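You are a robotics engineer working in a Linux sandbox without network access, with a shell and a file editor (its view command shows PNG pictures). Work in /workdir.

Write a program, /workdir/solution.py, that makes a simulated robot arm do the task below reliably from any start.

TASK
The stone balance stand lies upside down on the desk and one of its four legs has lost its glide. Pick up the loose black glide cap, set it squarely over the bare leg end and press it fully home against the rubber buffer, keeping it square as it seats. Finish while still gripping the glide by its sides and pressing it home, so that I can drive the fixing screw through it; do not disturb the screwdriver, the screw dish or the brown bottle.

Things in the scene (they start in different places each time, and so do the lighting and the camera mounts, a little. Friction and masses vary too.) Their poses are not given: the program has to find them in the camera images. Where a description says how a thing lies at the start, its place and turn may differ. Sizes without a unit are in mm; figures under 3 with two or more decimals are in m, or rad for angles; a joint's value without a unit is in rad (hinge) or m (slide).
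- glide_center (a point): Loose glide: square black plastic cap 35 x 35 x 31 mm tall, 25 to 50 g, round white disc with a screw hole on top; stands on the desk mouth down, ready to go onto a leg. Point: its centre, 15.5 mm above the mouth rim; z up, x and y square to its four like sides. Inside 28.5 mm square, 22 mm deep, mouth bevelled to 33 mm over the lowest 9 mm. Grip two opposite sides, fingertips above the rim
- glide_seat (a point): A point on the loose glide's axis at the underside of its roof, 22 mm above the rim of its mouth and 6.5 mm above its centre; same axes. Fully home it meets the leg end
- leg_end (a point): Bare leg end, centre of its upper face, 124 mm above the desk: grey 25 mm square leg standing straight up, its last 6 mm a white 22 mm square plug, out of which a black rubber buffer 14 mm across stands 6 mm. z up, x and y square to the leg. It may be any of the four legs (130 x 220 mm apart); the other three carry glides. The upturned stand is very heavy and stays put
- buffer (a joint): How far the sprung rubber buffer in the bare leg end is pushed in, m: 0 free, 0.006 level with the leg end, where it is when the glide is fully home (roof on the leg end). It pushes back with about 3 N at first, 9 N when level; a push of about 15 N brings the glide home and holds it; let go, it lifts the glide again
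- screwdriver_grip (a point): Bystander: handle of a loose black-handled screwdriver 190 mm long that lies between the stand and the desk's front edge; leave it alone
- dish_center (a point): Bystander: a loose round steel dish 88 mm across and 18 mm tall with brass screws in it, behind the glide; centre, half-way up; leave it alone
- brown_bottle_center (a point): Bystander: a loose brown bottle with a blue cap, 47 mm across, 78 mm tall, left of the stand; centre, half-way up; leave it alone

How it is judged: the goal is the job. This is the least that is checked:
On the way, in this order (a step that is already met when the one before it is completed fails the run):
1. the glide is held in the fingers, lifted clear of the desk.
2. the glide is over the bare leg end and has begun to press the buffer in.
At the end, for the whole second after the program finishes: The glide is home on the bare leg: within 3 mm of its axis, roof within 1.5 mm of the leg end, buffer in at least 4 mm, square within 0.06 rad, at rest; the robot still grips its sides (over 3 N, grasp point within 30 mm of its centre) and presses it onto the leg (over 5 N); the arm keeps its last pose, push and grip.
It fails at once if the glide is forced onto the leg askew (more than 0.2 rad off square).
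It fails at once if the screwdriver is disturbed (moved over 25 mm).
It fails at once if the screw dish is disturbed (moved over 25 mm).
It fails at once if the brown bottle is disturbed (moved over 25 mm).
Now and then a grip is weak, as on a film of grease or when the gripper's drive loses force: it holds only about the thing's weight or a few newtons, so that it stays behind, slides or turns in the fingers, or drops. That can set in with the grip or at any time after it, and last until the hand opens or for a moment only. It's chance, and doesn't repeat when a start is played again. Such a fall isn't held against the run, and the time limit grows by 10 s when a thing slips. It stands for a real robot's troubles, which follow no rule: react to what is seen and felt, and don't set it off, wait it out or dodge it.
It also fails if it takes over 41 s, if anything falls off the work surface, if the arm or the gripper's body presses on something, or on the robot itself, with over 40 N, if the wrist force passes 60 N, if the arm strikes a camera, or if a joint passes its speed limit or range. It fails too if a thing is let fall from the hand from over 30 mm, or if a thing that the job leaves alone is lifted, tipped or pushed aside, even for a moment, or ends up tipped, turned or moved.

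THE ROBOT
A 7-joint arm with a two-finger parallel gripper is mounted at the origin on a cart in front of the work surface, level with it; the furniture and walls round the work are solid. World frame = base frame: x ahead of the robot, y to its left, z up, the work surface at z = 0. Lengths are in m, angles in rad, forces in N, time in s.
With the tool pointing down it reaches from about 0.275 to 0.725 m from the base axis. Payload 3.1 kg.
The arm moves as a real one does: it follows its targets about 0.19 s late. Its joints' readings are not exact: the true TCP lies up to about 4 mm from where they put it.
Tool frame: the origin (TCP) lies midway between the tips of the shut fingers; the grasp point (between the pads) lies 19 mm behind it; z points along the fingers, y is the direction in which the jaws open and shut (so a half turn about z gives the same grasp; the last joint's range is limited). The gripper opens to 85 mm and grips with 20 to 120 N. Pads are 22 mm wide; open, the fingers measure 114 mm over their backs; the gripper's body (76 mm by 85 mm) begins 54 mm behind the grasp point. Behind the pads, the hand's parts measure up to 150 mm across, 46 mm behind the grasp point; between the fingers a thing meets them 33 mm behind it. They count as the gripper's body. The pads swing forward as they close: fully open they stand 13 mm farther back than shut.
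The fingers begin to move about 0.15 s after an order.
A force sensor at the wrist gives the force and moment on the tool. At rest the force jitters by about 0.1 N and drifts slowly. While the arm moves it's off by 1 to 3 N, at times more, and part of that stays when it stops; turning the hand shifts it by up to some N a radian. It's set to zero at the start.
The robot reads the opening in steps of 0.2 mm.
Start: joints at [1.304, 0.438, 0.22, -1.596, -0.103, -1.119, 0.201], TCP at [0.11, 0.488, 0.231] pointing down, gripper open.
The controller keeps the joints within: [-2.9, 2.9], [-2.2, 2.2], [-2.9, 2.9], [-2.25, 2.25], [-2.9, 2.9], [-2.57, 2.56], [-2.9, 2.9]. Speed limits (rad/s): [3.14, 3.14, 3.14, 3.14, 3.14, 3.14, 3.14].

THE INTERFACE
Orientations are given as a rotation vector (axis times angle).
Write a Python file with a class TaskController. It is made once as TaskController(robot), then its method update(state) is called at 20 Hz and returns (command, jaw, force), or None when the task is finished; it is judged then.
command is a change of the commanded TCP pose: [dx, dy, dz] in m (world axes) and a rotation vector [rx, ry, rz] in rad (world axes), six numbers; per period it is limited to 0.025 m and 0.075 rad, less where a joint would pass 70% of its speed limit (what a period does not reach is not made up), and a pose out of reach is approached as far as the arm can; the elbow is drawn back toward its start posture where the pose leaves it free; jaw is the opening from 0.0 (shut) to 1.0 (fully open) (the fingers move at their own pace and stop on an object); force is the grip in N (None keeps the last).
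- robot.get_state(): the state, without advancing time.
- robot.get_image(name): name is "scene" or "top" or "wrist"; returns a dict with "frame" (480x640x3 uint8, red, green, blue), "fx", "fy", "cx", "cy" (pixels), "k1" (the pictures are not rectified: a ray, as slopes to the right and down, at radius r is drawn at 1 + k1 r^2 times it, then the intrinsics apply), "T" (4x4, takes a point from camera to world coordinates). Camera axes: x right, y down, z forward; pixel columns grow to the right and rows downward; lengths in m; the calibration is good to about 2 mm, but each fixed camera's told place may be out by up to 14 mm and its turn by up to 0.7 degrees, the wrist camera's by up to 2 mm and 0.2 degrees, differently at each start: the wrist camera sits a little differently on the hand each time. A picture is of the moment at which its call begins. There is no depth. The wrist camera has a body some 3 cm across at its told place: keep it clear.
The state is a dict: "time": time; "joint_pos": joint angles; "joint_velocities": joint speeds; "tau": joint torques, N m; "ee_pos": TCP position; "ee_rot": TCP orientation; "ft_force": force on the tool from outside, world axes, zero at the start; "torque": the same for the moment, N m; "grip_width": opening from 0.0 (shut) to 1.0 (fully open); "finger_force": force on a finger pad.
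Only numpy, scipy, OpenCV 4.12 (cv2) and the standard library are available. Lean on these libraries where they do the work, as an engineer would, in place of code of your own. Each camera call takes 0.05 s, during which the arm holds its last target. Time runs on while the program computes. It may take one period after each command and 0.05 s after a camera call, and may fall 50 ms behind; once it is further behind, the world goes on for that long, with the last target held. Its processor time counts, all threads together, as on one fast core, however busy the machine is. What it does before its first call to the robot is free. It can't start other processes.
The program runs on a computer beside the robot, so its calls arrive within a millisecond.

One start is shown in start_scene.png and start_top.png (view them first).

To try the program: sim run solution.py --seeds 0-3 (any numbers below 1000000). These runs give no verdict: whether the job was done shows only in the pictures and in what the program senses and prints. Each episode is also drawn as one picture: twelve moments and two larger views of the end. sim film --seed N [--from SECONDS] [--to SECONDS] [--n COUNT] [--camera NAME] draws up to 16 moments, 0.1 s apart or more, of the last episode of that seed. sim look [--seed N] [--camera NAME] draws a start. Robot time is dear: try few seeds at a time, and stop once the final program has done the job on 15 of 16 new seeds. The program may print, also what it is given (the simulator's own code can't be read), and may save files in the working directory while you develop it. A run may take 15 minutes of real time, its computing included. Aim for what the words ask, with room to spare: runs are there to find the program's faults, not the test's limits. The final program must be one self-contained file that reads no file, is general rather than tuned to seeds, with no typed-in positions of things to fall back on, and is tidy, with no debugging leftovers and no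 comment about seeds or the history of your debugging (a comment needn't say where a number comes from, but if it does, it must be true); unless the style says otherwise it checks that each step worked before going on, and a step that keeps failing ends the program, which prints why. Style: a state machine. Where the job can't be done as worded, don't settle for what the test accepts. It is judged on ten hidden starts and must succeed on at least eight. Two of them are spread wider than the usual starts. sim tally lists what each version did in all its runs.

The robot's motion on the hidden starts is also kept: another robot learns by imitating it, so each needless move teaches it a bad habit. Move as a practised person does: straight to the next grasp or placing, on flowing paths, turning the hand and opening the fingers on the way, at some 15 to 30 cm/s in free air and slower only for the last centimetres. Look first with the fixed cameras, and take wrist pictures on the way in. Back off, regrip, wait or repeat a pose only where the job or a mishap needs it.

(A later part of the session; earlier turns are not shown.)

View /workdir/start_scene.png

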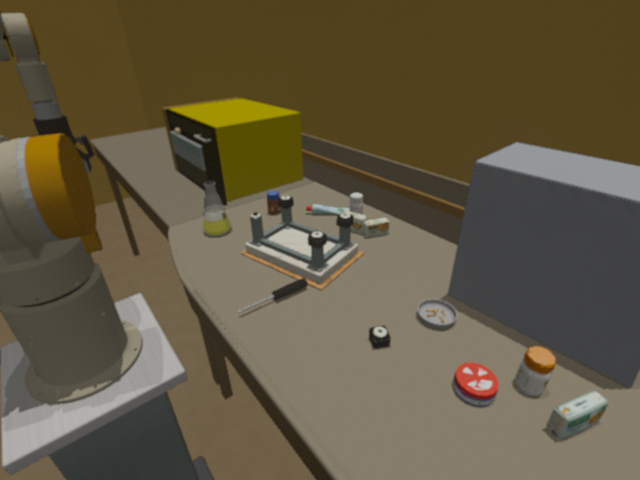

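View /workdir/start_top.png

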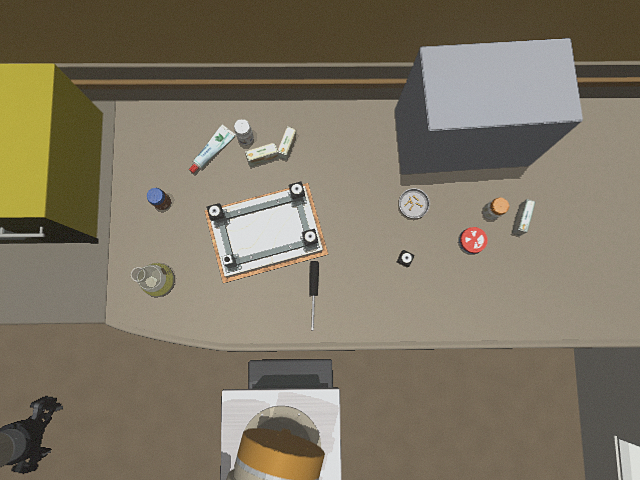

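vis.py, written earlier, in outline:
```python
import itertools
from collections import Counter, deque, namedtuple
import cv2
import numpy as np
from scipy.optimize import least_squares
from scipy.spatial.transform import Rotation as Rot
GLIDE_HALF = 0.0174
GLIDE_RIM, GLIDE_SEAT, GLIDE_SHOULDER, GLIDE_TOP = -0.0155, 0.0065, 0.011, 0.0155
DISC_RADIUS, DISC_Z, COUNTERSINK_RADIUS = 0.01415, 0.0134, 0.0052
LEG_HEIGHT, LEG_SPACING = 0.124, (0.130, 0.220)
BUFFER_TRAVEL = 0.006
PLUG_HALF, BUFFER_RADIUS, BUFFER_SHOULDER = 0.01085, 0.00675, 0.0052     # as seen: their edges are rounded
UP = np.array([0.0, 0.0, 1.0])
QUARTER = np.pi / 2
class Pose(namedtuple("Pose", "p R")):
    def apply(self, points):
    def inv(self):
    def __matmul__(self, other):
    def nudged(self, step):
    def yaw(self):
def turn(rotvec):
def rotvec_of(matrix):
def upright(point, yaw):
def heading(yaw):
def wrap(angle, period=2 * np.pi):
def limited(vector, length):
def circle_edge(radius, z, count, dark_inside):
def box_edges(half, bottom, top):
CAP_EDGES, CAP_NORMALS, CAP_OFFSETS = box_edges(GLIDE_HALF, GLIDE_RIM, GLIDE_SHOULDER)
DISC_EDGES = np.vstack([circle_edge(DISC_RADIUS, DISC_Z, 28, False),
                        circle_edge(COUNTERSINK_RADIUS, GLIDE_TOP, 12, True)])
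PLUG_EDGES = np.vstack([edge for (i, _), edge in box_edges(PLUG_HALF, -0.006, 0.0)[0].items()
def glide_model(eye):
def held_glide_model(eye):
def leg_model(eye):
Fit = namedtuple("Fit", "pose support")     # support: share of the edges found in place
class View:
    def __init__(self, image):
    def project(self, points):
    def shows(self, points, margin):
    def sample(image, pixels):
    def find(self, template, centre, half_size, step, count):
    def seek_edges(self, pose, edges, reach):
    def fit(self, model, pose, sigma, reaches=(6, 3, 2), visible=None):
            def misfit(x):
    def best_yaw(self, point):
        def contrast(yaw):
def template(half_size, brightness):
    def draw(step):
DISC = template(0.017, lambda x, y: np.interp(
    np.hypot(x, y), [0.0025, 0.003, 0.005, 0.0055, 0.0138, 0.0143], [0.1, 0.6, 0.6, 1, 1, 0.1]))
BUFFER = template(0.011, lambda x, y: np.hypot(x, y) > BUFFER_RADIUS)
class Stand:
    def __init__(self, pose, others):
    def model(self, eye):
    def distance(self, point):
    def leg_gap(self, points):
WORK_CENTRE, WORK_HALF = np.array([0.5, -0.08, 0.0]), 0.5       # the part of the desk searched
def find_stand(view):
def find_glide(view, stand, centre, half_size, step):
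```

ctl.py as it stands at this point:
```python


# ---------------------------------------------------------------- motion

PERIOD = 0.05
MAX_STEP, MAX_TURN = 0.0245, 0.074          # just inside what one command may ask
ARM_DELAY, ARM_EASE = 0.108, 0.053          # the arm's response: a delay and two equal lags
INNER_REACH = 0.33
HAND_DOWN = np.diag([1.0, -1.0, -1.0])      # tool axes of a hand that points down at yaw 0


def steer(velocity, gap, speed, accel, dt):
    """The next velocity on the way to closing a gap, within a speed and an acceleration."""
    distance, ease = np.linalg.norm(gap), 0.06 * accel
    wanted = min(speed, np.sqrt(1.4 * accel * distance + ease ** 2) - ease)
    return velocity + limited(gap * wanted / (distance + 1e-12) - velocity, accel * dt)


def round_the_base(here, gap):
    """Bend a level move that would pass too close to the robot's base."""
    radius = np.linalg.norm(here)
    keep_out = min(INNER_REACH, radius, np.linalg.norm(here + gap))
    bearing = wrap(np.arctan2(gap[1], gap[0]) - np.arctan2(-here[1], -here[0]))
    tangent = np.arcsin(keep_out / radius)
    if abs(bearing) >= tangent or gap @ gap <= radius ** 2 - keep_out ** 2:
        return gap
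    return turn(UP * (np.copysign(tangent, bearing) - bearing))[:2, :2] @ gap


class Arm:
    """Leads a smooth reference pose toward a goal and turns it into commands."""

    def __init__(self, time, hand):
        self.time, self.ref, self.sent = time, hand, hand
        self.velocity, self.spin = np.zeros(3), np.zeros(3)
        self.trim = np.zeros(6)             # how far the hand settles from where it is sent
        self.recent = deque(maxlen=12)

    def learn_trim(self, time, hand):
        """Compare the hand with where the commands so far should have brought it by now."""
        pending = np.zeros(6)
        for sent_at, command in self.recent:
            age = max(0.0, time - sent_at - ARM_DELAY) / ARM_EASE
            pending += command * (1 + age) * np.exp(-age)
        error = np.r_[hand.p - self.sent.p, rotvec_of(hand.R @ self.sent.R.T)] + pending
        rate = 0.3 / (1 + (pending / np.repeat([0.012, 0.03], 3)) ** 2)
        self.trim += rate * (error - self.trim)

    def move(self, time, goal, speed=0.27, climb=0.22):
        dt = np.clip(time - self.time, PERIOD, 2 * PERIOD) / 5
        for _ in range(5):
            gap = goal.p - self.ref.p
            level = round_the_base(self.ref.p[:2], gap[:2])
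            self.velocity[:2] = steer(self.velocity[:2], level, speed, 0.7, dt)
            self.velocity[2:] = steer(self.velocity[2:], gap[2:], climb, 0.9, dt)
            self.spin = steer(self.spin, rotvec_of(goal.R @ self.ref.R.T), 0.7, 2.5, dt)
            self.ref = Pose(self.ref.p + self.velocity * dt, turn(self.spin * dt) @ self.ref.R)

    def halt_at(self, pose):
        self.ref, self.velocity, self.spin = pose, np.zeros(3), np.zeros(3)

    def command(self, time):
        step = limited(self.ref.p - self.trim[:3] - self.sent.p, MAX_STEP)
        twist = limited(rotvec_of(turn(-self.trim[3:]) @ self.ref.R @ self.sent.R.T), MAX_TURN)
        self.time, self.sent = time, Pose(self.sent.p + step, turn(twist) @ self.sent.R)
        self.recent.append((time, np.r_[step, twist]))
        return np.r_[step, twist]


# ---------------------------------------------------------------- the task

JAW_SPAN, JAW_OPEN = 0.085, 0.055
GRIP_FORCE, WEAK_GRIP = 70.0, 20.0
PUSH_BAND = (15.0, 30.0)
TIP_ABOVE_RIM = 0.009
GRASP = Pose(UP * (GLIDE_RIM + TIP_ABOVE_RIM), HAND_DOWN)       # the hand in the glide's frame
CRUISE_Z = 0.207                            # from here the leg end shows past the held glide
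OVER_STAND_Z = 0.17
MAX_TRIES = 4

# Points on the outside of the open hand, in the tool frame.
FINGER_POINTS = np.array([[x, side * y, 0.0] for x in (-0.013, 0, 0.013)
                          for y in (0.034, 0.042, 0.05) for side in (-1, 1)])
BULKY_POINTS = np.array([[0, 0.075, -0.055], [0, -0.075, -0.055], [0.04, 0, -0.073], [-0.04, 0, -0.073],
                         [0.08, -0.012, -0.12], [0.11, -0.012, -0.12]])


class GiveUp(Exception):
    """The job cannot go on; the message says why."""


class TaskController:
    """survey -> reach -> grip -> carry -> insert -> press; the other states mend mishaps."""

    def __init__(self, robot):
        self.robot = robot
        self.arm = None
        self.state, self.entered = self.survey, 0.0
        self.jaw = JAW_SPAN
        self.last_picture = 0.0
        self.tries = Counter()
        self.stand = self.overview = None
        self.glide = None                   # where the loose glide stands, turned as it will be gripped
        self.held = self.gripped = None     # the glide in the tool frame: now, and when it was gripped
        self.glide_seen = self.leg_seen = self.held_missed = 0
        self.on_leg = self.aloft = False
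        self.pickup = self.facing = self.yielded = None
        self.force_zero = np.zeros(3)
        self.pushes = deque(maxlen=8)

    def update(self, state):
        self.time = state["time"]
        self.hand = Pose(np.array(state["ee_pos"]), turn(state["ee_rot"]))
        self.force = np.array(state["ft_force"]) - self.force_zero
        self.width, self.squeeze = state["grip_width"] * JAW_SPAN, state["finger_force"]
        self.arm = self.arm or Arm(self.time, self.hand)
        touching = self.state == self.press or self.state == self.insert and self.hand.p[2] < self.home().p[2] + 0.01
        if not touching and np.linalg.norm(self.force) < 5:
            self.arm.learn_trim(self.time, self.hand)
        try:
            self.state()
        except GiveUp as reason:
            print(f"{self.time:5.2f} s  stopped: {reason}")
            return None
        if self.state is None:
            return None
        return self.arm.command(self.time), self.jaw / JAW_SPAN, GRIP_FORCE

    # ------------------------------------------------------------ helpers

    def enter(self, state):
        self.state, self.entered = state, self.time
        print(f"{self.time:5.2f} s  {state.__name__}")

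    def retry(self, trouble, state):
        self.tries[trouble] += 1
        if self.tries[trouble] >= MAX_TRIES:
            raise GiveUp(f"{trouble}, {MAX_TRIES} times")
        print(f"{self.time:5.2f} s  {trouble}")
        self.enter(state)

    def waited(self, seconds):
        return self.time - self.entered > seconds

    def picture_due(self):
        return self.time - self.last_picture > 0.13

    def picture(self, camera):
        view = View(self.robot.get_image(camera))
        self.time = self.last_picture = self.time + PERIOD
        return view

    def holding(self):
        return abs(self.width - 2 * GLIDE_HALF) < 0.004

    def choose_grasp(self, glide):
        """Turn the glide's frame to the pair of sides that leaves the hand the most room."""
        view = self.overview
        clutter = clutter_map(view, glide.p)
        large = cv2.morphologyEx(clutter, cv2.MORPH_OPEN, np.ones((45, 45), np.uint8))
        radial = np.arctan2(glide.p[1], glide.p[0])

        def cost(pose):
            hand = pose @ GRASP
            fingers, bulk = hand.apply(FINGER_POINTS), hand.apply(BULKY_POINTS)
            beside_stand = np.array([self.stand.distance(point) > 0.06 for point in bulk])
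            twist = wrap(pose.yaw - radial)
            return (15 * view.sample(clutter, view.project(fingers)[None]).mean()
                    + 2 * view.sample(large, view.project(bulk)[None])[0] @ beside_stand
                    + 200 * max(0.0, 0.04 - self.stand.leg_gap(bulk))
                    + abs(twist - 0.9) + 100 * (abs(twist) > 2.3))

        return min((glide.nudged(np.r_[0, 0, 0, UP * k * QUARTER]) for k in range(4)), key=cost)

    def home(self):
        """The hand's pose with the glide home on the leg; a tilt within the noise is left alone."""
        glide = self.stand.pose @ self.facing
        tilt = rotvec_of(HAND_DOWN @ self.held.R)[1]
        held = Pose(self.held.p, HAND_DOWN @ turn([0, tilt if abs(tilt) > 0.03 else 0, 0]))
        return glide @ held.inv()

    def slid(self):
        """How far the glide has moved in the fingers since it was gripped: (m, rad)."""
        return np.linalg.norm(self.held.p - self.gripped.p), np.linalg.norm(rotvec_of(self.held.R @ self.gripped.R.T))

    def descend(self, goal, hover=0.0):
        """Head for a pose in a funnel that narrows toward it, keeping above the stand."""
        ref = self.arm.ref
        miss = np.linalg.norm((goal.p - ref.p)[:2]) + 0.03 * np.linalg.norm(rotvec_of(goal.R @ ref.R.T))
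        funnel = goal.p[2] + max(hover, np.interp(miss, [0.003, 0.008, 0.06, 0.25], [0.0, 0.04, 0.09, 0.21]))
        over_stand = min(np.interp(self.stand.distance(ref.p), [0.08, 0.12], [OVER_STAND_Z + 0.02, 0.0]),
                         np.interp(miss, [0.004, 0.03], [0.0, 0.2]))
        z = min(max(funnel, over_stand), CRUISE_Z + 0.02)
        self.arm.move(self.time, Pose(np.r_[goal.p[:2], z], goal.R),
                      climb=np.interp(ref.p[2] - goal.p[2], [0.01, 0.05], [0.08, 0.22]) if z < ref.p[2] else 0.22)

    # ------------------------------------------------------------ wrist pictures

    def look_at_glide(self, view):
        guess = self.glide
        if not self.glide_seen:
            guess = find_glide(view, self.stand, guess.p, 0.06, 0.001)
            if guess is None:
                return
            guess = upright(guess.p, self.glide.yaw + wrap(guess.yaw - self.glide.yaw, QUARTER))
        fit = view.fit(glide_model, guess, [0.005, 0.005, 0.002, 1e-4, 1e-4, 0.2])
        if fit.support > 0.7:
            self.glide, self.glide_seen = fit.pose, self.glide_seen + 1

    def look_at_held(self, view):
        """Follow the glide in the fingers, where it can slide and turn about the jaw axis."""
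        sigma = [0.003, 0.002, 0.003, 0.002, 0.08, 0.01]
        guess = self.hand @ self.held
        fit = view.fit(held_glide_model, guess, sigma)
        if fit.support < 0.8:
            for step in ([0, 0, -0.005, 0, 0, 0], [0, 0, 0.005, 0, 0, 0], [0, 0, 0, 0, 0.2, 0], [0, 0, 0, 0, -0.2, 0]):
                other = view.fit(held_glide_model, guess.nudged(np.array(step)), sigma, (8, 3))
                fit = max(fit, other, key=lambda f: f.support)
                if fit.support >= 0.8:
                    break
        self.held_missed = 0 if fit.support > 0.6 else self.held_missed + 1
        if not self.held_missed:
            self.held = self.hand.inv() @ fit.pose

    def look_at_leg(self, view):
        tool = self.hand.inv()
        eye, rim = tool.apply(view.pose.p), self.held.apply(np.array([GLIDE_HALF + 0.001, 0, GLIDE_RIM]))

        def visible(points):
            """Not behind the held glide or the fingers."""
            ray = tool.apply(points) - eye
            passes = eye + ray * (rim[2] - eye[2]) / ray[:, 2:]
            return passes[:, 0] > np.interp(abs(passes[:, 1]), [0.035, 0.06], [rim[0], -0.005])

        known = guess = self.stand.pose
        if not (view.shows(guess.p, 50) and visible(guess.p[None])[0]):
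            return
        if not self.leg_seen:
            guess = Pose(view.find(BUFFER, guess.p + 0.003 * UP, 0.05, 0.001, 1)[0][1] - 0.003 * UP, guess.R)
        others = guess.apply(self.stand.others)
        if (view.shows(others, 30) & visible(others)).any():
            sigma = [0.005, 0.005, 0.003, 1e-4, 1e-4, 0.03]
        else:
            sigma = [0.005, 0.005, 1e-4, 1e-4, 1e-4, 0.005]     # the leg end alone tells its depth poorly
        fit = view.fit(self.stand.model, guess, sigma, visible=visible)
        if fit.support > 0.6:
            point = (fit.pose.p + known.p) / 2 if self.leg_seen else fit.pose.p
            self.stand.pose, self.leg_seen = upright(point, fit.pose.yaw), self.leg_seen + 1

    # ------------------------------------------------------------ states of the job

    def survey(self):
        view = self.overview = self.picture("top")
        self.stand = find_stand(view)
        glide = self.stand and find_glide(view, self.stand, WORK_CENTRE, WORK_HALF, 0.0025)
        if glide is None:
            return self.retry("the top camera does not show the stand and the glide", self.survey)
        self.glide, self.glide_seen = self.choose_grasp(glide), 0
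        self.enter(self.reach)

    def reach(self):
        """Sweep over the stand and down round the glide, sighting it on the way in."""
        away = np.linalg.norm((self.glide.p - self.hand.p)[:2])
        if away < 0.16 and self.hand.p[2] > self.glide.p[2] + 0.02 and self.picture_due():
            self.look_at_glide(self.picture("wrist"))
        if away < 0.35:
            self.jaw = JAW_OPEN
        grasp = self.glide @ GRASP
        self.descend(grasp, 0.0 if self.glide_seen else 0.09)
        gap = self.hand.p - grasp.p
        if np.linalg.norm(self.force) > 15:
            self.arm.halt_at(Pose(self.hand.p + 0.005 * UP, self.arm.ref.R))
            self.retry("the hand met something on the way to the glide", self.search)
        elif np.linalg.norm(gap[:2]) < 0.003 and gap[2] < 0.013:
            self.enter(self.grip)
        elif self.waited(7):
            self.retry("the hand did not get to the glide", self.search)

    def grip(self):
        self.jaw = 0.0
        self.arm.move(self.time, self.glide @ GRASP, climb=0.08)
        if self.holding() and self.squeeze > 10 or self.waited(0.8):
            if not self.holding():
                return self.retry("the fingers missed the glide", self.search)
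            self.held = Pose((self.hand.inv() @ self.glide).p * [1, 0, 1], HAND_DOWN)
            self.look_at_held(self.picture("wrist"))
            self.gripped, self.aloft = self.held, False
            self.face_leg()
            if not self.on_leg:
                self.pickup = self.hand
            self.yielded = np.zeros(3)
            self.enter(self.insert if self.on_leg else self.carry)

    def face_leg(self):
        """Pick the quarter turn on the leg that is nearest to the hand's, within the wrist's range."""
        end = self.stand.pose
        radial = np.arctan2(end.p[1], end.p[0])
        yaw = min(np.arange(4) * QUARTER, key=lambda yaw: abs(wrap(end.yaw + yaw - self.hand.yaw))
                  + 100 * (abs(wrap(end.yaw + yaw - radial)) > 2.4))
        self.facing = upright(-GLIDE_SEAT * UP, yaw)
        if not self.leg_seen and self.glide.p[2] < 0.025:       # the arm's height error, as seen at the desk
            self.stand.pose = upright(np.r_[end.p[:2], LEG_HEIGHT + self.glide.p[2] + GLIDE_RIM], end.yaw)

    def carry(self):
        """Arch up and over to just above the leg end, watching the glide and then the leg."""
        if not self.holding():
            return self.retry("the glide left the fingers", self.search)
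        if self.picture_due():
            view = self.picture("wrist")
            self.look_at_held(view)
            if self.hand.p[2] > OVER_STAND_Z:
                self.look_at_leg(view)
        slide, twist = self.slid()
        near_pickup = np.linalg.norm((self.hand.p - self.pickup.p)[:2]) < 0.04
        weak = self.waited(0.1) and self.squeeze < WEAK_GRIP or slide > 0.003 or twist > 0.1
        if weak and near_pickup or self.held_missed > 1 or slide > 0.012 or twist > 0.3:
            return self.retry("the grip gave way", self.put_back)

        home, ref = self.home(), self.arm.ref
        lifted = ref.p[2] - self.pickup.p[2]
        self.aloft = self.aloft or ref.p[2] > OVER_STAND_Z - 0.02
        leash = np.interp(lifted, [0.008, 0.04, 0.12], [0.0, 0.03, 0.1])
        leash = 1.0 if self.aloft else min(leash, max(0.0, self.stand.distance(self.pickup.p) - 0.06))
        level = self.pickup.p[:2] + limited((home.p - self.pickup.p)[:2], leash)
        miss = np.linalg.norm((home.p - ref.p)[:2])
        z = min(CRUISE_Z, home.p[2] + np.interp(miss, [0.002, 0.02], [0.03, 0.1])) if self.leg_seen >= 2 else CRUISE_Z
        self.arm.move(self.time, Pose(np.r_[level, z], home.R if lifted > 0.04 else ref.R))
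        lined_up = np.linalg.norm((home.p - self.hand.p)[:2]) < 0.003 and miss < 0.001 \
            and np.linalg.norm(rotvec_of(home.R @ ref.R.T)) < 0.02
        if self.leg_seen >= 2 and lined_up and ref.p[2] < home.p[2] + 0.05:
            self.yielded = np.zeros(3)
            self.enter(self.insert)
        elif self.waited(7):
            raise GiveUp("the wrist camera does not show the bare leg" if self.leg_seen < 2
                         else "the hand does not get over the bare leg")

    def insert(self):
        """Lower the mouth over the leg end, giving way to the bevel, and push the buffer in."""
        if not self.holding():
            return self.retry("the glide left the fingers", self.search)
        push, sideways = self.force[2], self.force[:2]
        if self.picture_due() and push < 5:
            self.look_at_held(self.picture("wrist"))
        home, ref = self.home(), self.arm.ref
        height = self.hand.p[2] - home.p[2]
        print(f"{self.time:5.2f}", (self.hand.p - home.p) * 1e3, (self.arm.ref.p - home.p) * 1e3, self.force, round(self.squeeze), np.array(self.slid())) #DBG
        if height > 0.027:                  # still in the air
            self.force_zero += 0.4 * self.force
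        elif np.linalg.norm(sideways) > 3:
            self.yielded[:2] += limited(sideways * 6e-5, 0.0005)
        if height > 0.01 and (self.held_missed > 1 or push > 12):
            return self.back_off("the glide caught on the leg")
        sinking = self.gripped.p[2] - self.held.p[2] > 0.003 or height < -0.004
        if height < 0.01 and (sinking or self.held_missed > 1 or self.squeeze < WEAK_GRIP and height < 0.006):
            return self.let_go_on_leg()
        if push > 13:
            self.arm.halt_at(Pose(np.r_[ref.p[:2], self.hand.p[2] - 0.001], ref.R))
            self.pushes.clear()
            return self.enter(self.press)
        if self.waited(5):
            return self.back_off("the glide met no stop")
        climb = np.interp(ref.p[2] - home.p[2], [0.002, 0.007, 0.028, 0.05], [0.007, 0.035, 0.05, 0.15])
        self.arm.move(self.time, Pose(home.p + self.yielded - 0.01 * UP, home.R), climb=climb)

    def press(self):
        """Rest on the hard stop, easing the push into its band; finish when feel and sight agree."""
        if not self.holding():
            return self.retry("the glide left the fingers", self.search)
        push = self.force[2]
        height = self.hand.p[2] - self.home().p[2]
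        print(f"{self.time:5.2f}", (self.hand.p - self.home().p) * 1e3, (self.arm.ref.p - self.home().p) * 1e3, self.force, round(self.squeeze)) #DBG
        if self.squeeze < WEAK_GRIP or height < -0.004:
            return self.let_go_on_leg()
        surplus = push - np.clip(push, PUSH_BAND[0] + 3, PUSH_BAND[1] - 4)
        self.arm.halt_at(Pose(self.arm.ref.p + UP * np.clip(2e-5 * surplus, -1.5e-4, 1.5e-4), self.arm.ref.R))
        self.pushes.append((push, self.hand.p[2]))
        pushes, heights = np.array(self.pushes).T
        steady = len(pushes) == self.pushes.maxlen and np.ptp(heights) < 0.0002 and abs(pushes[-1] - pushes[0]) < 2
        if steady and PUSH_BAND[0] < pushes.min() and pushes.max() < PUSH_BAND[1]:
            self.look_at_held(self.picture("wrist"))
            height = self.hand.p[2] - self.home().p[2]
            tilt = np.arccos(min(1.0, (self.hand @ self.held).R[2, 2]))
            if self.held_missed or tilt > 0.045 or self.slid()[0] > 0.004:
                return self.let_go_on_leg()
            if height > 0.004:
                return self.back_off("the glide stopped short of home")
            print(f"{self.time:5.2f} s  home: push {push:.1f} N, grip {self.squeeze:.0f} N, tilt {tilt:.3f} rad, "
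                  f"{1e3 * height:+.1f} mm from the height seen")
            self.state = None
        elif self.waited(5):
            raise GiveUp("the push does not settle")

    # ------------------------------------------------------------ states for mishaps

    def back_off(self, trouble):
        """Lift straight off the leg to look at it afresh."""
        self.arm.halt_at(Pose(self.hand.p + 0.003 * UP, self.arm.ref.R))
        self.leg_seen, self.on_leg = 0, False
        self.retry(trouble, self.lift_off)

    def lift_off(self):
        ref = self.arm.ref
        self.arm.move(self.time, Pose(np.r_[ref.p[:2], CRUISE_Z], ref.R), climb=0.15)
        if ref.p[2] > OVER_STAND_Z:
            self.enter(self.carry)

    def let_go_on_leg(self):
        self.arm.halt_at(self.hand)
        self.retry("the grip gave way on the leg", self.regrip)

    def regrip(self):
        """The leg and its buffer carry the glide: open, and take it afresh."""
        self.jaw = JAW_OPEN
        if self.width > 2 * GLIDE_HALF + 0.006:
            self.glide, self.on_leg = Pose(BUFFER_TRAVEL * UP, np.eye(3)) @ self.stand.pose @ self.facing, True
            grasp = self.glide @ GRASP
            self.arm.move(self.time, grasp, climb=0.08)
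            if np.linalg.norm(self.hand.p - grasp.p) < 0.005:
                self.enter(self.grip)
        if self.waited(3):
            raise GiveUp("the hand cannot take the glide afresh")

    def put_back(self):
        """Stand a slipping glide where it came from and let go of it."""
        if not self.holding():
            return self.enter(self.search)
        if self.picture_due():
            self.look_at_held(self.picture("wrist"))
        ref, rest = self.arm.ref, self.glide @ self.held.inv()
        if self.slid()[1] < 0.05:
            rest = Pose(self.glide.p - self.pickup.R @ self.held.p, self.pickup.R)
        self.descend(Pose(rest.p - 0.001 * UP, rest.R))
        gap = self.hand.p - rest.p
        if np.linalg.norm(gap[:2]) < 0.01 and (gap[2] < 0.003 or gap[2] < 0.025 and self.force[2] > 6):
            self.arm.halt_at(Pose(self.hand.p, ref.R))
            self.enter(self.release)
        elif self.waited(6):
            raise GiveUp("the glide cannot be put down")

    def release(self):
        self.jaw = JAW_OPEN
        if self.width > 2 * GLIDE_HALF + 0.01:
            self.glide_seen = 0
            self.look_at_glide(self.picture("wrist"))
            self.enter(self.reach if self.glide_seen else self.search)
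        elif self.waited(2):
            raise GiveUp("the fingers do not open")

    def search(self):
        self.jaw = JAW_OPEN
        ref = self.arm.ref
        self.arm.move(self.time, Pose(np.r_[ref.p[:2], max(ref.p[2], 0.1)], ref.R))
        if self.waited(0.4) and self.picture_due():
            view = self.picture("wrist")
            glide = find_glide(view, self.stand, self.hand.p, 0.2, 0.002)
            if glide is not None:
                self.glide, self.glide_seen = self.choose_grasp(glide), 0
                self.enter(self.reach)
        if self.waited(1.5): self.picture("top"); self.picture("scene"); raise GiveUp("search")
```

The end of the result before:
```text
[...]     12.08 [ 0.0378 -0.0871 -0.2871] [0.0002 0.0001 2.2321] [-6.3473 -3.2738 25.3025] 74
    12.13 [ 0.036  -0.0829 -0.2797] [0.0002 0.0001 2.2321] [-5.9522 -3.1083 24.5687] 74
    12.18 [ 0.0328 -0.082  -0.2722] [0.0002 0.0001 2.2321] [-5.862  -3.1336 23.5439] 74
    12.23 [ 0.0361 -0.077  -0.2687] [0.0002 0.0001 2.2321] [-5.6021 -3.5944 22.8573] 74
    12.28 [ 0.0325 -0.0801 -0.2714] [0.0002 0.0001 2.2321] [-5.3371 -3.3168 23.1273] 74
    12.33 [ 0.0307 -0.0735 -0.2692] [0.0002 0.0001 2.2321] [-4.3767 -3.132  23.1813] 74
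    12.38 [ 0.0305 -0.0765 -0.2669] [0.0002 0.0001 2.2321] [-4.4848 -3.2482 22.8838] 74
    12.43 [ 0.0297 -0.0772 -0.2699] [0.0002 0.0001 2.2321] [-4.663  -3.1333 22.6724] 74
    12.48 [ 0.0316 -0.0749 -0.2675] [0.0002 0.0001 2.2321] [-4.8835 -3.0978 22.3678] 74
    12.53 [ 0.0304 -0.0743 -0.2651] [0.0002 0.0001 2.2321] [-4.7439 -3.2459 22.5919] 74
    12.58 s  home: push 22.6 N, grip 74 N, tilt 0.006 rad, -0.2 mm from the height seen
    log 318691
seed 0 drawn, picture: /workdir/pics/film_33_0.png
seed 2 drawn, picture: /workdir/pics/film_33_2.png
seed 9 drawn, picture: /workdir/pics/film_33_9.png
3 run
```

```bash
cd /workdir; python3 - <<'E'
s=open('ctl.py').read()
s=s.replace("self.hand.p[2] - 0.001], ref.R))\n            self.pushes","self.hand.p[2]], ref.R))\n            self.pushes")
s=s.replace("np.ptp(heights) < 0.0002 and abs(pushes[-1] - pushes[0]) < 2","np.ptp(heights) < 0.0002 \\\n            and -0.7 < pushes[-2:].mean() - pushes[:2].mean() < 1.5")
s=s.replace("np.clip(2e-5 * surplus, -1.5e-4, 1.5e-4)","np.clip(4e-5 * surplus, -1.5e-4, 1.5e-4)").replace("PUSH_BAND[1] - 4","PUSH_BAND[1] - 5")
s=s.replace("        self.robot = robot\n","        cv2.setNumThreads(1)\n        self.robot = robot\n")
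open('ctl.py','w').write(s)
E
cat > inj.py <<'E'

_Dev=TaskController
class TaskController(_Dev):
    t_in=None
    def update(s,st):
        out=super().update(st)
        if out is None: return out
        if s.t_in is None and s.state==s.carry:
            k=int(s.rec.ims[0][2]['T'][0,3]*1e6)
            frac=INJ.get(k,.5)
            h=s.home().p
            if np.linalg.norm((s.hand.p-s.pickup.p)[:2])>frac*np.linalg.norm((h-s.pickup.p)[:2]): s.t_in=st['time']; print('INJECT',s.hand.p)
        if s.t_in is not None and st['time']<s.t_in+.25: return out[0],.45,out[2]
        return out
INJ={335262:.1,342867:.35,339093:.55,334571:.6,314720:.75,329244:.45}
E
cat > mk.sh <<'E'
cat vis.py ctl.py | grep -v '#DBG' > solution.py
cat solution.py dev.py > run.py; cat run.py inj.py > runi.py
E
sh mk.sh; sim run runi.py --seeds 1,3,4,7,8,10
```

```text
seed 1: ran (17.23 s, 0.38 s of it while the program computed)
  peaks (forces smoothed over 0.04 s; joint_speed as a share of its limit): {'wrist_N': 46.06, 'joint_speed': 0.25}
  printed:
     0.05 s  reach
     4.93 s  grip
     5.33 s  carry
    INJECT [ 0.5102 -0.3432  0.1174]
     6.68 s  the glide left the fingers
     6.68 s  search
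     7.13 s  reach
     9.48 s  grip
     9.88 s  carry
    12.53 s  insert
    13.98 s  press
    15.88 s  home: push 20.0 N, grip 73 N, tilt 0.003 rad, -0.3 mm from the height seen
    log 335262
seed 3: stopped at 8.97 s: the force at the wrist passed 60 N (8.97 s, 0.45 s of it while the program computed)
  peaks (forces smoothed over 0.04 s; joint_speed as a share of its limit): {'wrist_N': 61.61, 'joint_speed': 0.26}
  printed:
     0.05 s  reach
     4.85 s  grip
     5.25 s  carry
    INJECT [ 0.5461 -0.2022  0.1688]
     6.85 s  the grip gave way
     6.85 s  put_back
     6.90 s  search
     7.60 s  reach
seed 4: ran (17.53 s, 0.08 s of it while the program computed)
  peaks (forces smoothed over 0.04 s; joint_speed as a share of its limit): {'wrist_N': 31.91, 'joint_speed': 0.34}
  printed:
     0.05 s  reach
     4.53 s  grip
     4.93 s  carry
    INJECT [ 0.5825 -0.1815  0.2006]
     6.88 s  the glide left the fingers
     6.88 s  search
     7.58 s  reach
    14.58 s  the hand did not get to the glide
    14.58 s  search
    16.23 s  stopped: search
    log 339093
seed 7: ran (11.02 s, 0.22 s of it while the program computed)
  peaks (forces smoothed over 0.04 s; joint_speed as a share of its limit): {'wrist_N': 37.17, 'joint_speed': 0.34}
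  printed:
     0.05 s  reach
     4.97 s  grip
     5.37 s  carry
    INJECT [ 0.4955 -0.0762  0.2076]
     8.07 s  the glide left the fingers
     8.07 s  search
     9.72 s  stopped: search
    log 334571
seed 8: ran (10.35 s, 0.05 s of it while the program computed)
  peaks (forces smoothed over 0.04 s; joint_speed as a share of its limit): {'wrist_N': 35.71, 'joint_speed': 0.27}
  printed:
     0.05 s  reach
     4.40 s  grip
     4.80 s  carry
    INJECT [0.5481 0.0061 0.2097]
     7.40 s  the grip gave way
     7.40 s  put_back
     7.45 s  search
     9.05 s  stopped: search
    log 314720
seed 10: ran (9.67 s, 0.07 s of it while the program computed)
  peaks (forces smoothed over 0.04 s; joint_speed as a share of its limit): {'wrist_N': 38.11, 'joint_speed': 0.28}
  printed:
     0.05 s  reach
     4.28 s  grip
     4.67 s  carry
    INJECT [ 0.4136 -0.121   0.2035]
     6.67 s  the grip gave way
     6.67 s  put_back
     6.72 s  search
     8.38 s  stopped: search
    log 329244
seed 1 drawn, picture: /workdir/pics/film_39_1.png
seed 3 drawn, picture: /workdir/pics/film_39_3.png
seed 4 drawn, picture: /workdir/pics/film_39_4.png
seed 7 drawn, picture: /workdir/pics/film_39_7.png
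seed 8 drawn, picture: /workdir/pics/film_39_8.png
seed 10 drawn, picture: /workdir/pics/film_39_10.png
6 run
```

```bash
cd /workdir; cat > t10.py <<'E'
from vis import *
import pickle,sys
np.set_printoptions(precision=1,suppress=True,linewidth=200)
rows=[]
for n in sys.argv[1:]:
    log,ims=pickle.load(open(f'd/r{n}.pkl','rb'))
    print(n,[(round(s['time'],2),st,s['ft_force']) for s,st,*_ in log if np.linalg.norm(s['ft_force'])>8 and st not in('press','insert')][:14])
    r=[]
    for c in ('wrist','top','scene'):
        f=[i['frame'] for s,k,i in ims if k==c]; r.append(f[-1] if f else np.zeros((480,640,3),np.uint8))
    rows.append(np.hstack(r))
cv2.imwrite('pics/a.png',np.vstack(rows)[...,::-1])
E
python3 t10.py 335262 >/dev/null; python3 t10.py 335262 | cut -c1-900;  python3 t10.py 339093 334571 314720 329244 | cut -c1-900
```

View /workdir/pics/a.png

View /workdir/pics/film_39_3.png

```text
335262 [(5.28, 'carry', array([-0.1,  2.8, 17.3])), (5.38, 'carry', array([-1.2,  3.6, 20.4])), (5.43, 'carry', array([-2. ,  5.3, 29.7])), (5.48, 'carry', array([-2.7,  6.8, 35.1])), (5.58, 'carry', array([-0.7,  2.4, 19. ])), (9.83, 'carry', array([ 0.5,  2.8, 17. ])), (9.93, 'carry', array([-2.9,  1.6, 21.9])), (9.98, 'carry', array([-3.3,  5.6, 31.9])), (10.03, 'carry', array([-4.1,  5.6, 36.9])), (10.13, 'carry', array([-5.7,  2.2, 31.9])), (10.18, 'carry', array([-1.4, -2.7,  8.1])), (15.83, 'done', array([-6.7,  2.8, 20.2]))]
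339093 [(4.88, 'carry', array([-0. ,  2.6, 16.2])), (4.98, 'carry', array([-0.4,  3.3, 17.7])), (5.03, 'carry', array([-1.5,  4.4, 25.2])), (5.08, 'carry', array([-1.5,  5.5, 28.7])), (5.18, 'carry', array([-1.8,  4.5, 26.5]))]
334571 [(5.32, 'carry', array([ 0.3,  1.9, 21. ])), (5.42, 'carry', array([-0.7,  3.6, 21.7])), (5.47, 'carry', array([-1.5,  5.4, 31.7])), (5.52, 'carry', array([-2. ,  6.9, 38.1])), (5.62, 'carry', array([-1.7,  3.9, 25.2]))]
314720 [(4.75, 'carry', array([ 0.5,  3. , 16.3])), (4.85, 'carry', array([-0. ,  4.2, 20.9])), (4.9, 'carry', array([-0.9,  5.3, 28.8])), (4.95, 'carry', array([-1.3,  6.2, 33.1])), (5.05, 'carry', array([-2. ,  5.2, 27.8]))]
329244 [(4.62, 'carry', array([ 1.5,  1.8, 17.2])), (4.72, 'carry', array([ 0.8,  3.7, 22.7])), (4.78, 'carry', array([-0. ,  5. , 32.1])), (4.83, 'carry', array([ 0.3,  6.1, 37.8])), (4.92, 'carry', array([ 1.3,  3. , 21. ]))]
```

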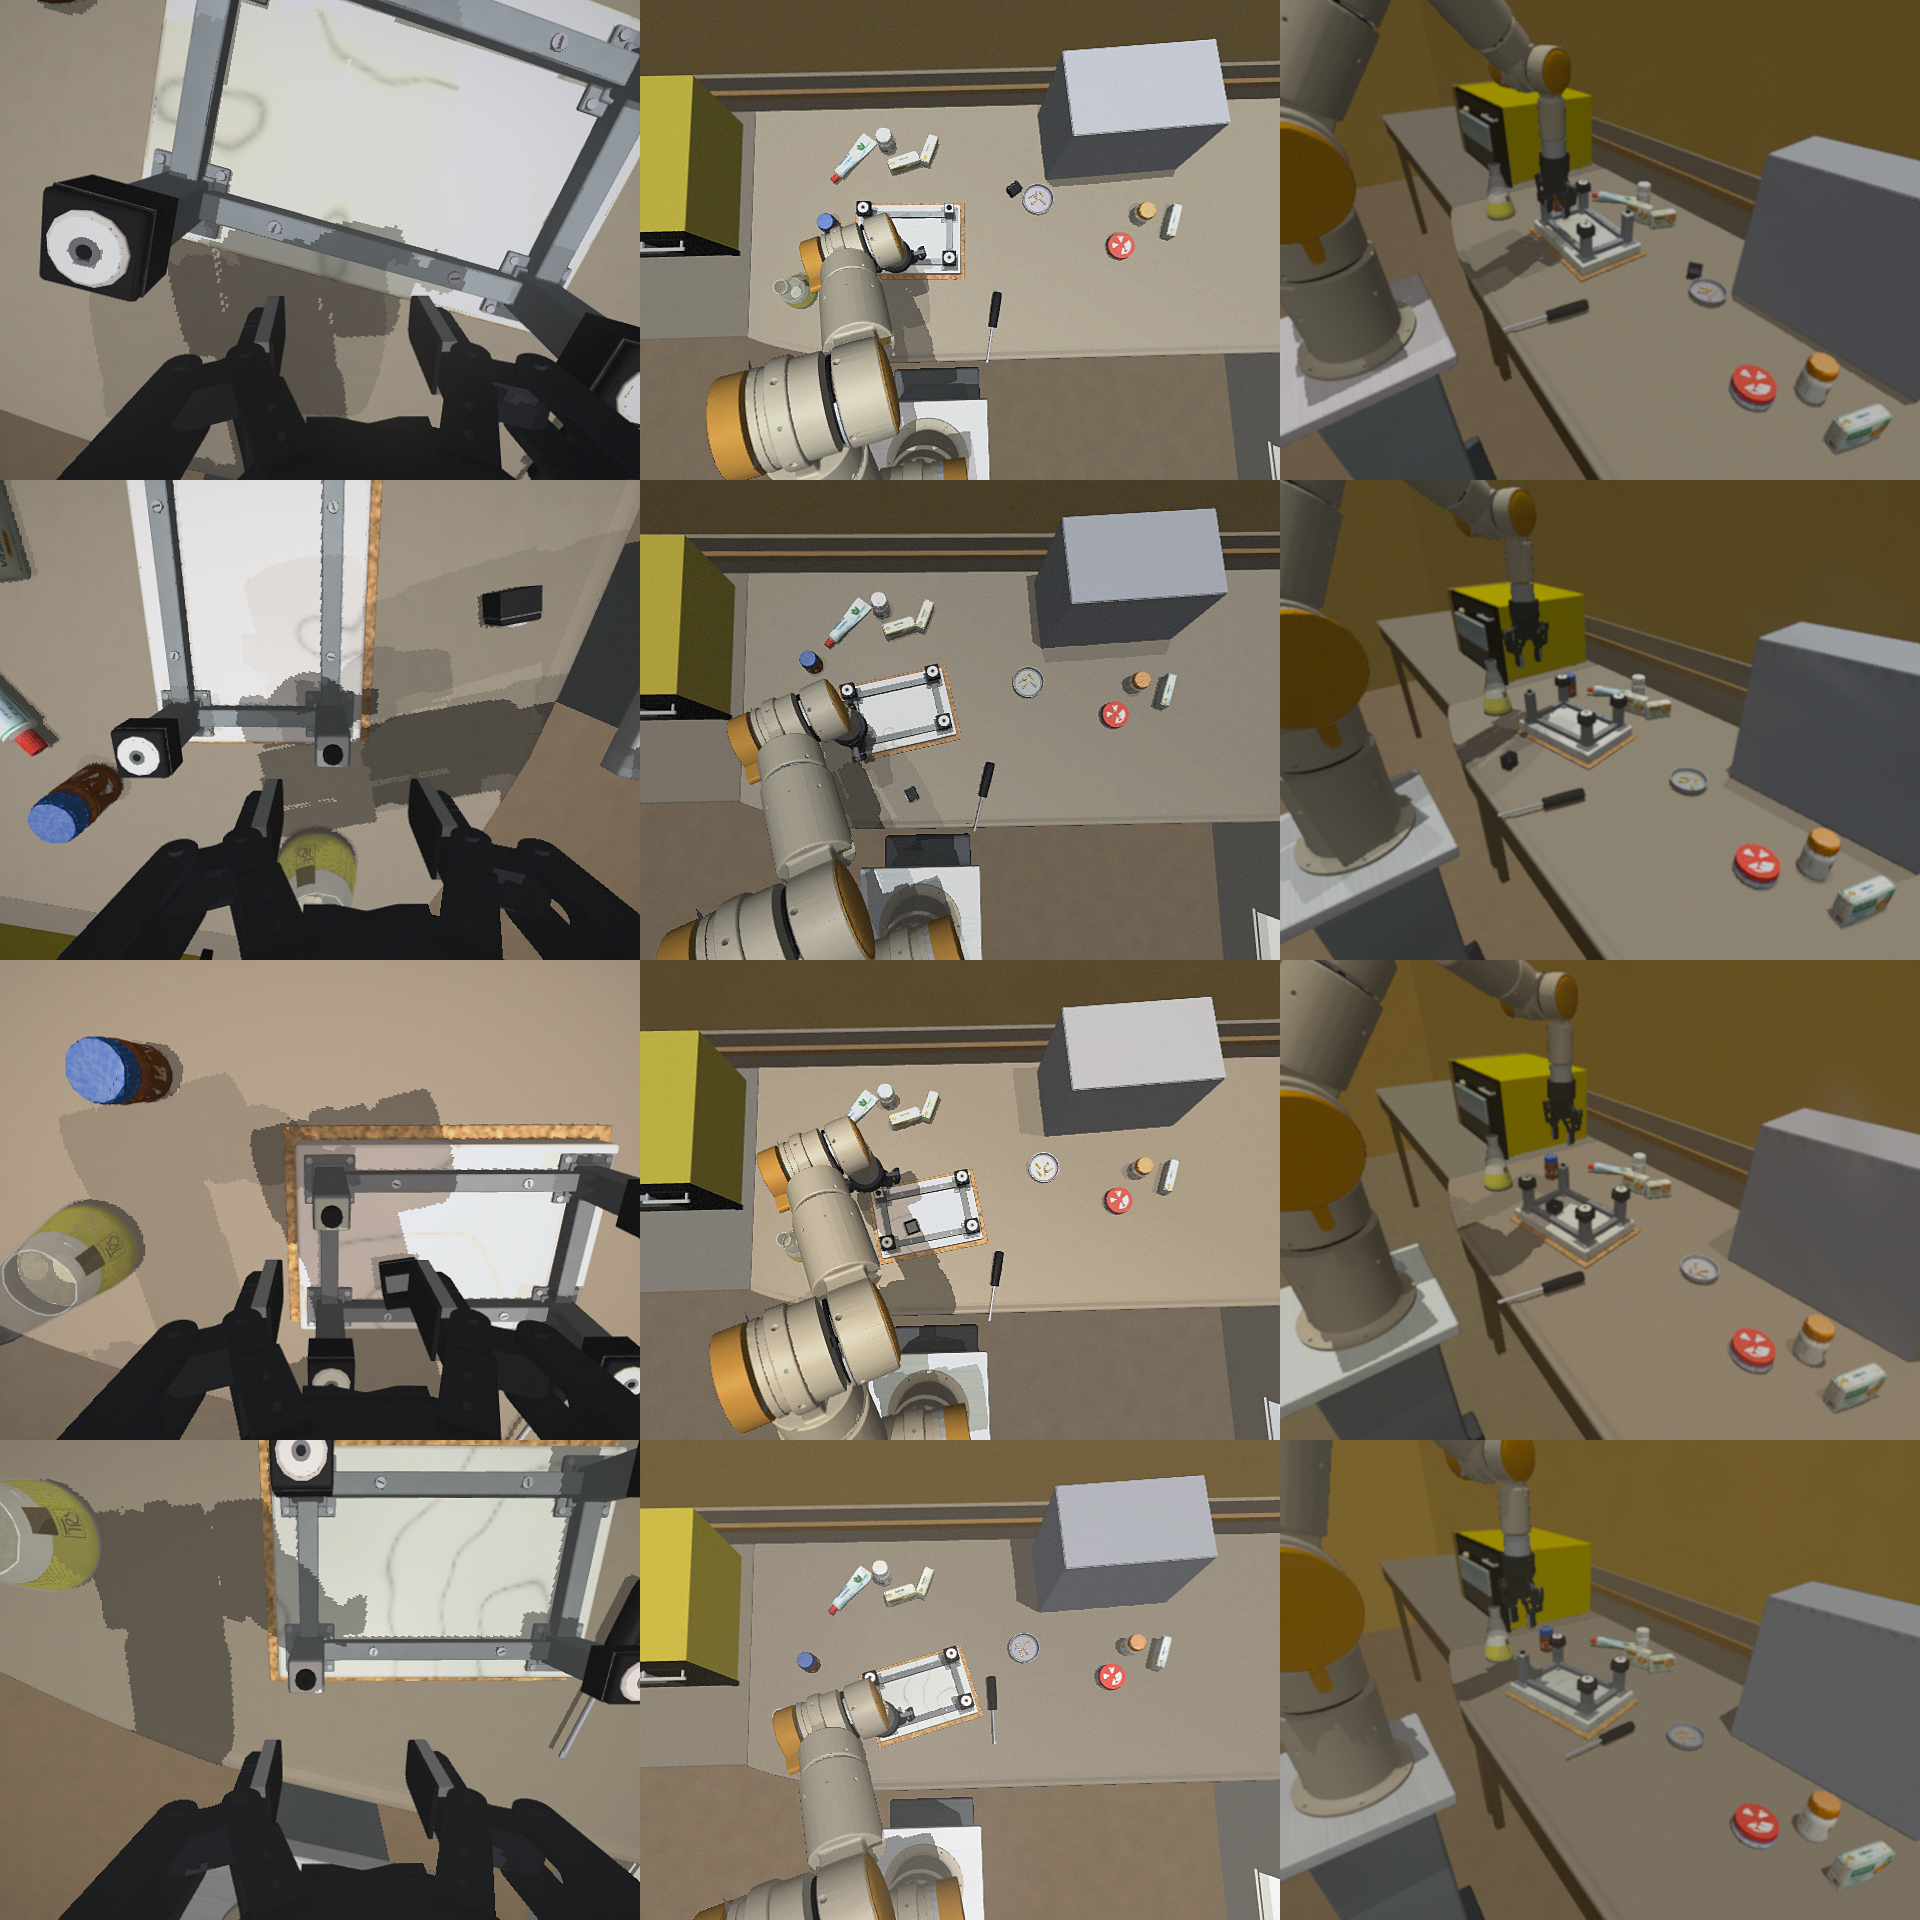

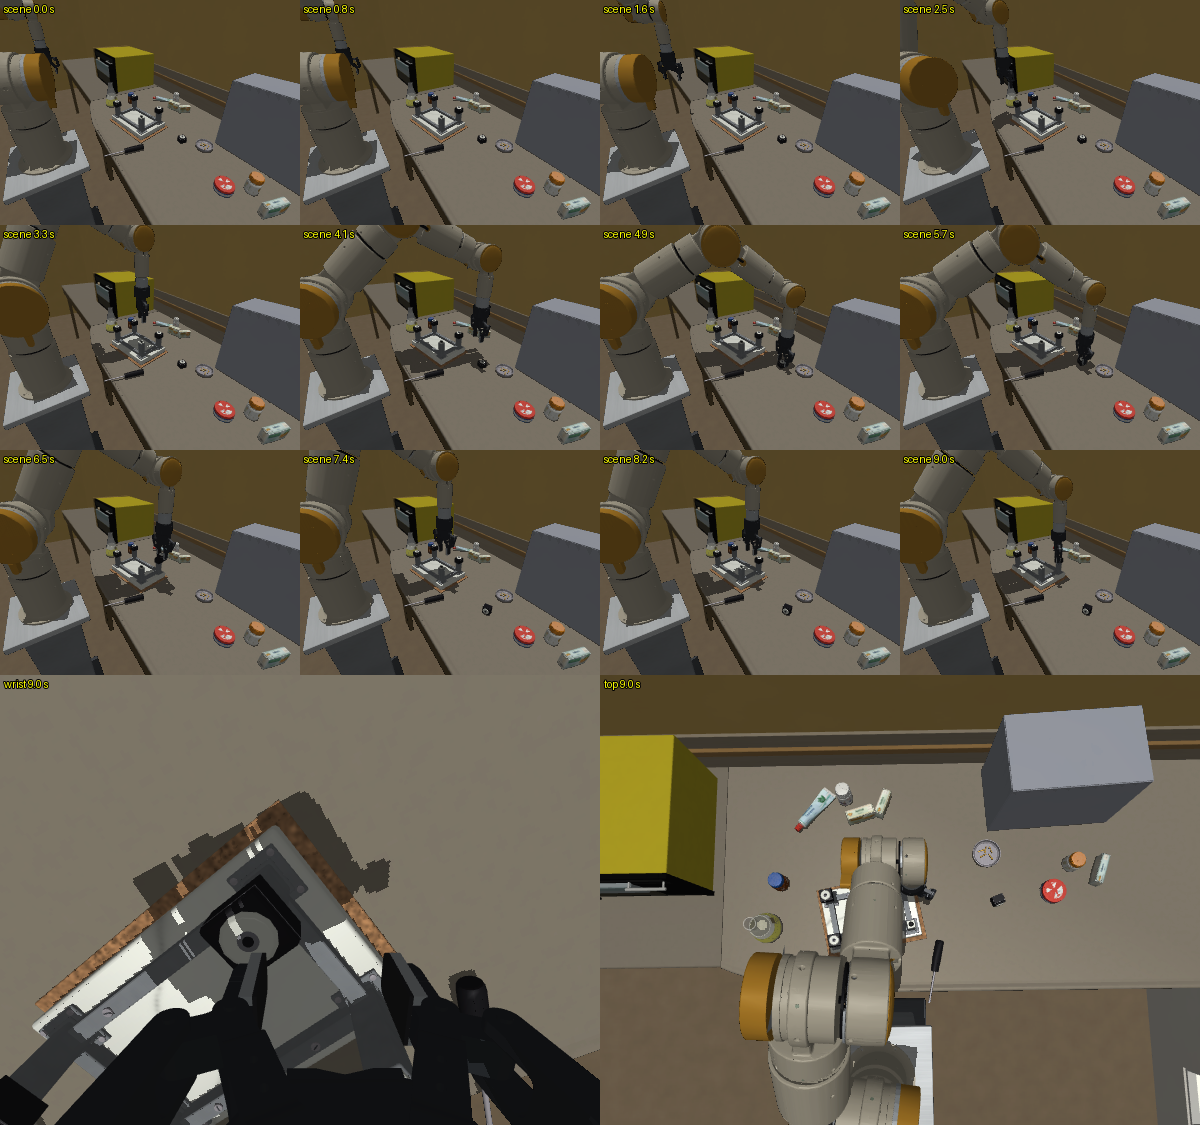

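```bash
cd /workdir; python3 - <<'E'
s=open('ctl.py').read()
s=s.replace("gap[2] < 0.013:","gap[2] < 0.005:")
s=s.replace('''        self.jaw = 0.0
        self.arm.move(self.time, self.glide @ GRASP, climb=0.08)
''','''        """Close; the hand eases up as the pads arrive, since they swing forward onto the glide."""
        self.jaw = 0.0
        grasp = self.glide @ GRASP
        self.arm.move(self.time, Pose(grasp.p + 0.003 * UP * self.waited(0.12), grasp.R), climb=0.08)
''')
s=s.replace("TIP_ABOVE_RIM = 0.009","TIP_ABOVE_RIM = 0.008")
s=s.replace('''            if glide is not None:
                self.glide, self.glide_seen = self.choose_grasp(glide), 0
                self.enter(self.reach)''','''            fit = glide and view.fit(glide_model, glide, [0.005, 0.005, 0.002, 1e-4, 1e-4, 0.2])
            if fit and fit.support > 0.8:
                self.glide, self.glide_seen = self.choose_grasp(fit.pose), 1
                self.enter(self.reach)''')
open('ctl.py','w').write(s)
s=open('dev.py').read()
s=s.replace("            n='%06d'","""            F=[(round(float(np.linalg.norm(a['ft_force']))),b) for a,b,*_ in s.log]
            print('maxF',{k:max(f for f,b in F if b==k) for k in dict.fromkeys(b for f,b in F)},'held',None if s.held is None else s.held.p*1e3)
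            n='%06d'""")
open('dev.py','w').write(s)
E
sh mk.sh; sim run run.py --seeds 11-22 | grep -v -e drawn -e printed | tr '\n' ' ' | sed 's/seed /\nseed /g; s/  */ /g; s/peaks ([^)]*)//g'
```

```text

seed 11: ran (10.35 s) : {'wrist_N': 26.48, 'joint_speed': 0.29} 0.05 s reach 4.90 s grip 5.30 s carry 7.35 s insert 8.60 s press 9.05 s home: push 25.4 N, grip 73 N, tilt 0.004 rad, +0.9 mm from the height seen maxF {'reach': 4, 'grip': 1, 'carry': 17, 'insert': 11, 'press': 27, 'done': 26} held [ 1.6522 0.3193 -9.6167] log 312581 
seed 12: ran (13.03 s, 0.08 s of it while the program computed) : {'wrist_N': 25.48, 'joint_speed': 0.25} 0.05 s reach 4.93 s grip 5.33 s carry 8.63 s insert 10.03 s press 11.73 s home: push 24.1 N, grip 73 N, tilt 0.003 rad, -0.3 mm from the height seen maxF {'reach': 4, 'grip': 1, 'carry': 21, 'insert': 13, 'press': 25, 'done': 25} held [ 2.1992 -0.3342 -10.2649] log 316400 
seed 13: ran (10.52 s, 0.07 s of it while the program computed) : {'wrist_N': 20.1, 'joint_speed': 0.28} 0.05 s reach 4.62 s grip 5.02 s carry 7.42 s insert 8.77 s press 9.22 s home: push 18.8 N, grip 72 N, tilt 0.007 rad, +1.1 mm from the height seen maxF {'reach': 4, 'grip': 1, 'carry': 20, 'insert': 12, 'press': 20, 'done': 20} held [ 0.7285 0.7284 -7.9207] log 339668 
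seed 14: ran (12.15 s, 0.05 s of it while the program computed) : {'wrist_N': 45.77, 'joint_speed': 0.31} 0.05 s reach 4.40 s grip 4.80 s carry 7.65 s insert 9.05 s press 10.85 s home: push 20.9 N, grip 72 N, tilt 0.006 rad, +0.5 mm from the height seen maxF {'reach': 3, 'grip': 1, 'carry': 17, 'insert': 10, 'press': 46, 'done': 21} held [ 0.9612 0.321 -8.6269] log 314597 
seed 15: ran (17.0 s, 0.15 s of it while the program computed) : {'wrist_N': 26.67, 'joint_speed': 0.28} 0.05 s reach 5.00 s grip 5.40 s carry 8.10 s insert 9.45 s press 10.45 s the grip gave way on the leg 10.45 s regrip 11.10 s grip 11.50 s insert 13.05 s press 15.65 s home: push 23.9 N, grip 76 N, tilt 0.004 rad, -1.1 mm from the height seen maxF {'reach': 3, 'grip': 1, 'carry': 18, 'insert': 11, 'press': 27, 'regrip': 26, 'done': 25} held [ 1.4007 -1.7323 -4.369 ] log 323924 
seed 16: ran (11.62 s, 0.33 s of it while the program computed) : {'wrist_N': 45.57, 'joint_speed': 0.27} 0.05 s reach 4.58 s grip 4.97 s carry 6.88 s insert 8.38 s press 10.33 s home: push 18.8 N, grip 72 N, tilt 0.004 rad, -0.4 mm from the height seen maxF {'reach': 4, 'grip': 1, 'carry': 18, 'insert': 9, 'press': 47, 'done': 18} held [ 1.7942 -0.5483 -8.9409] log 307612 
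seed 17: ran (14.81 s, 0.36 s of it while the program computed) : {'wrist_N': 33.44, 'joint_speed': 0.28} 0.05 s reach 5.33 s grip 5.72 s carry 8.97 s insert 10.43 s press 13.38 s home: push 21.7 N, grip 73 N, tilt 0.008 rad, -0.6 mm from the height seen maxF {'reach': 4, 'grip': 1, 'carry': 19, 'insert': 9, 'press': 34, 'done': 22} held [ 1.6198 -0.3973 -9.8101] log 332092 
seed 18: ran (17.66 s, 0.26 s of it while the program computed) : {'wrist_N': 40.64, 'joint_speed': 0.36} 0.05 s reach 5.17 s grip 5.58 s carry 9.78 s insert 10.97 s press 12.83 s the grip gave way on the leg 12.83 s regrip 13.38 s grip 13.78 s insert 14.57 s press 16.23 s home: push 28.4 N, grip 75 N, tilt 0.006 rad, +2.3 mm from the height seen maxF {'reach': 4, 'grip': 2, 'carry': 13, 'insert': 12, 'press': 41, 'regrip': 27, 'done': 30} held [ 0.6016 0.1523 -9.0315] log 312751 
seed 19: ran (18.66 s, 0.16 s of it while the program computed) : {'wrist_N': 23.58, 'joint_speed': 0.26} 0.05 s reach 5.15 s grip 5.55 s carry 5.80 s the grip gave way 5.80 s put_back 6.10 s search 6.55 s reach 9.35 s grip 9.75 s carry 10.00 s the grip gave way 10.00 s put_back 11.00 s release 11.35 s reach 11.80 s grip 12.20 s carry 15.00 s insert 16.20 s press 17.30 s home: push 23.7 N, grip 74 N, tilt 0.006 rad, +1.7 mm from the height seen maxF {'reach': 3, 'grip': 1, 'carry': 21, 'put_back': 3, 'search': 1, 'release': 1, 'insert': 9, 'press': 23, 'done': 24} held [-0.0971 -1.2388 -5.0837] log 325031 
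seed 20: ran (12.67 s, 0.17 s of it while the program computed) : {'wrist_N': 46.96, 'joint_speed': 0.35} 0.05 s reach 4.87 s grip 5.27 s carry 8.17 s insert 9.52 s press 11.37 s home: push 21.3 N, grip 73 N, tilt 0.010 rad, +0.1 mm from the height seen maxF {'reach': 3, 'grip': 1, 'carry': 17, 'insert': 9, 'press': 47, 'done': 21} held [ 0.4313 -0.0641 -9.7871] log 346260 
seed 21: ran (11.91 s, 0.06 s of it while the program computed) : {'wrist_N': 27.47, 'joint_speed': 0.25} 0.05 s reach 4.91 s grip 5.31 s carry 7.91 s insert 9.31 s press 10.61 s home: push 25.2 N, grip 78 N, tilt 0.006 rad, +0.6 mm from the height seen maxF {'reach': 4, 'grip': 1, 'carry': 15, 'insert': 9, 'press': 28, 'done': 25} held [ 2.0106 -0.1329 -11.897 ] log 338364 
seed 22: ran (11.13 s, 0.08 s of it while the program computed) : {'wrist_N': 42.55, 'joint_speed': 0.27} 0.05 s reach 4.53 s grip 4.93 s carry 6.73 s insert 8.18 s press 9.83 s home: push 21.6 N, grip 72 N, tilt 0.008 rad, -0.2 mm from the height seen maxF {'reach': 4, 'grip': 1, 'carry': 19, 'insert': 9, 'press': 44, 'done': 21} held [ 1.2073 0.0311 -8.9753] log 336644 12 run
```

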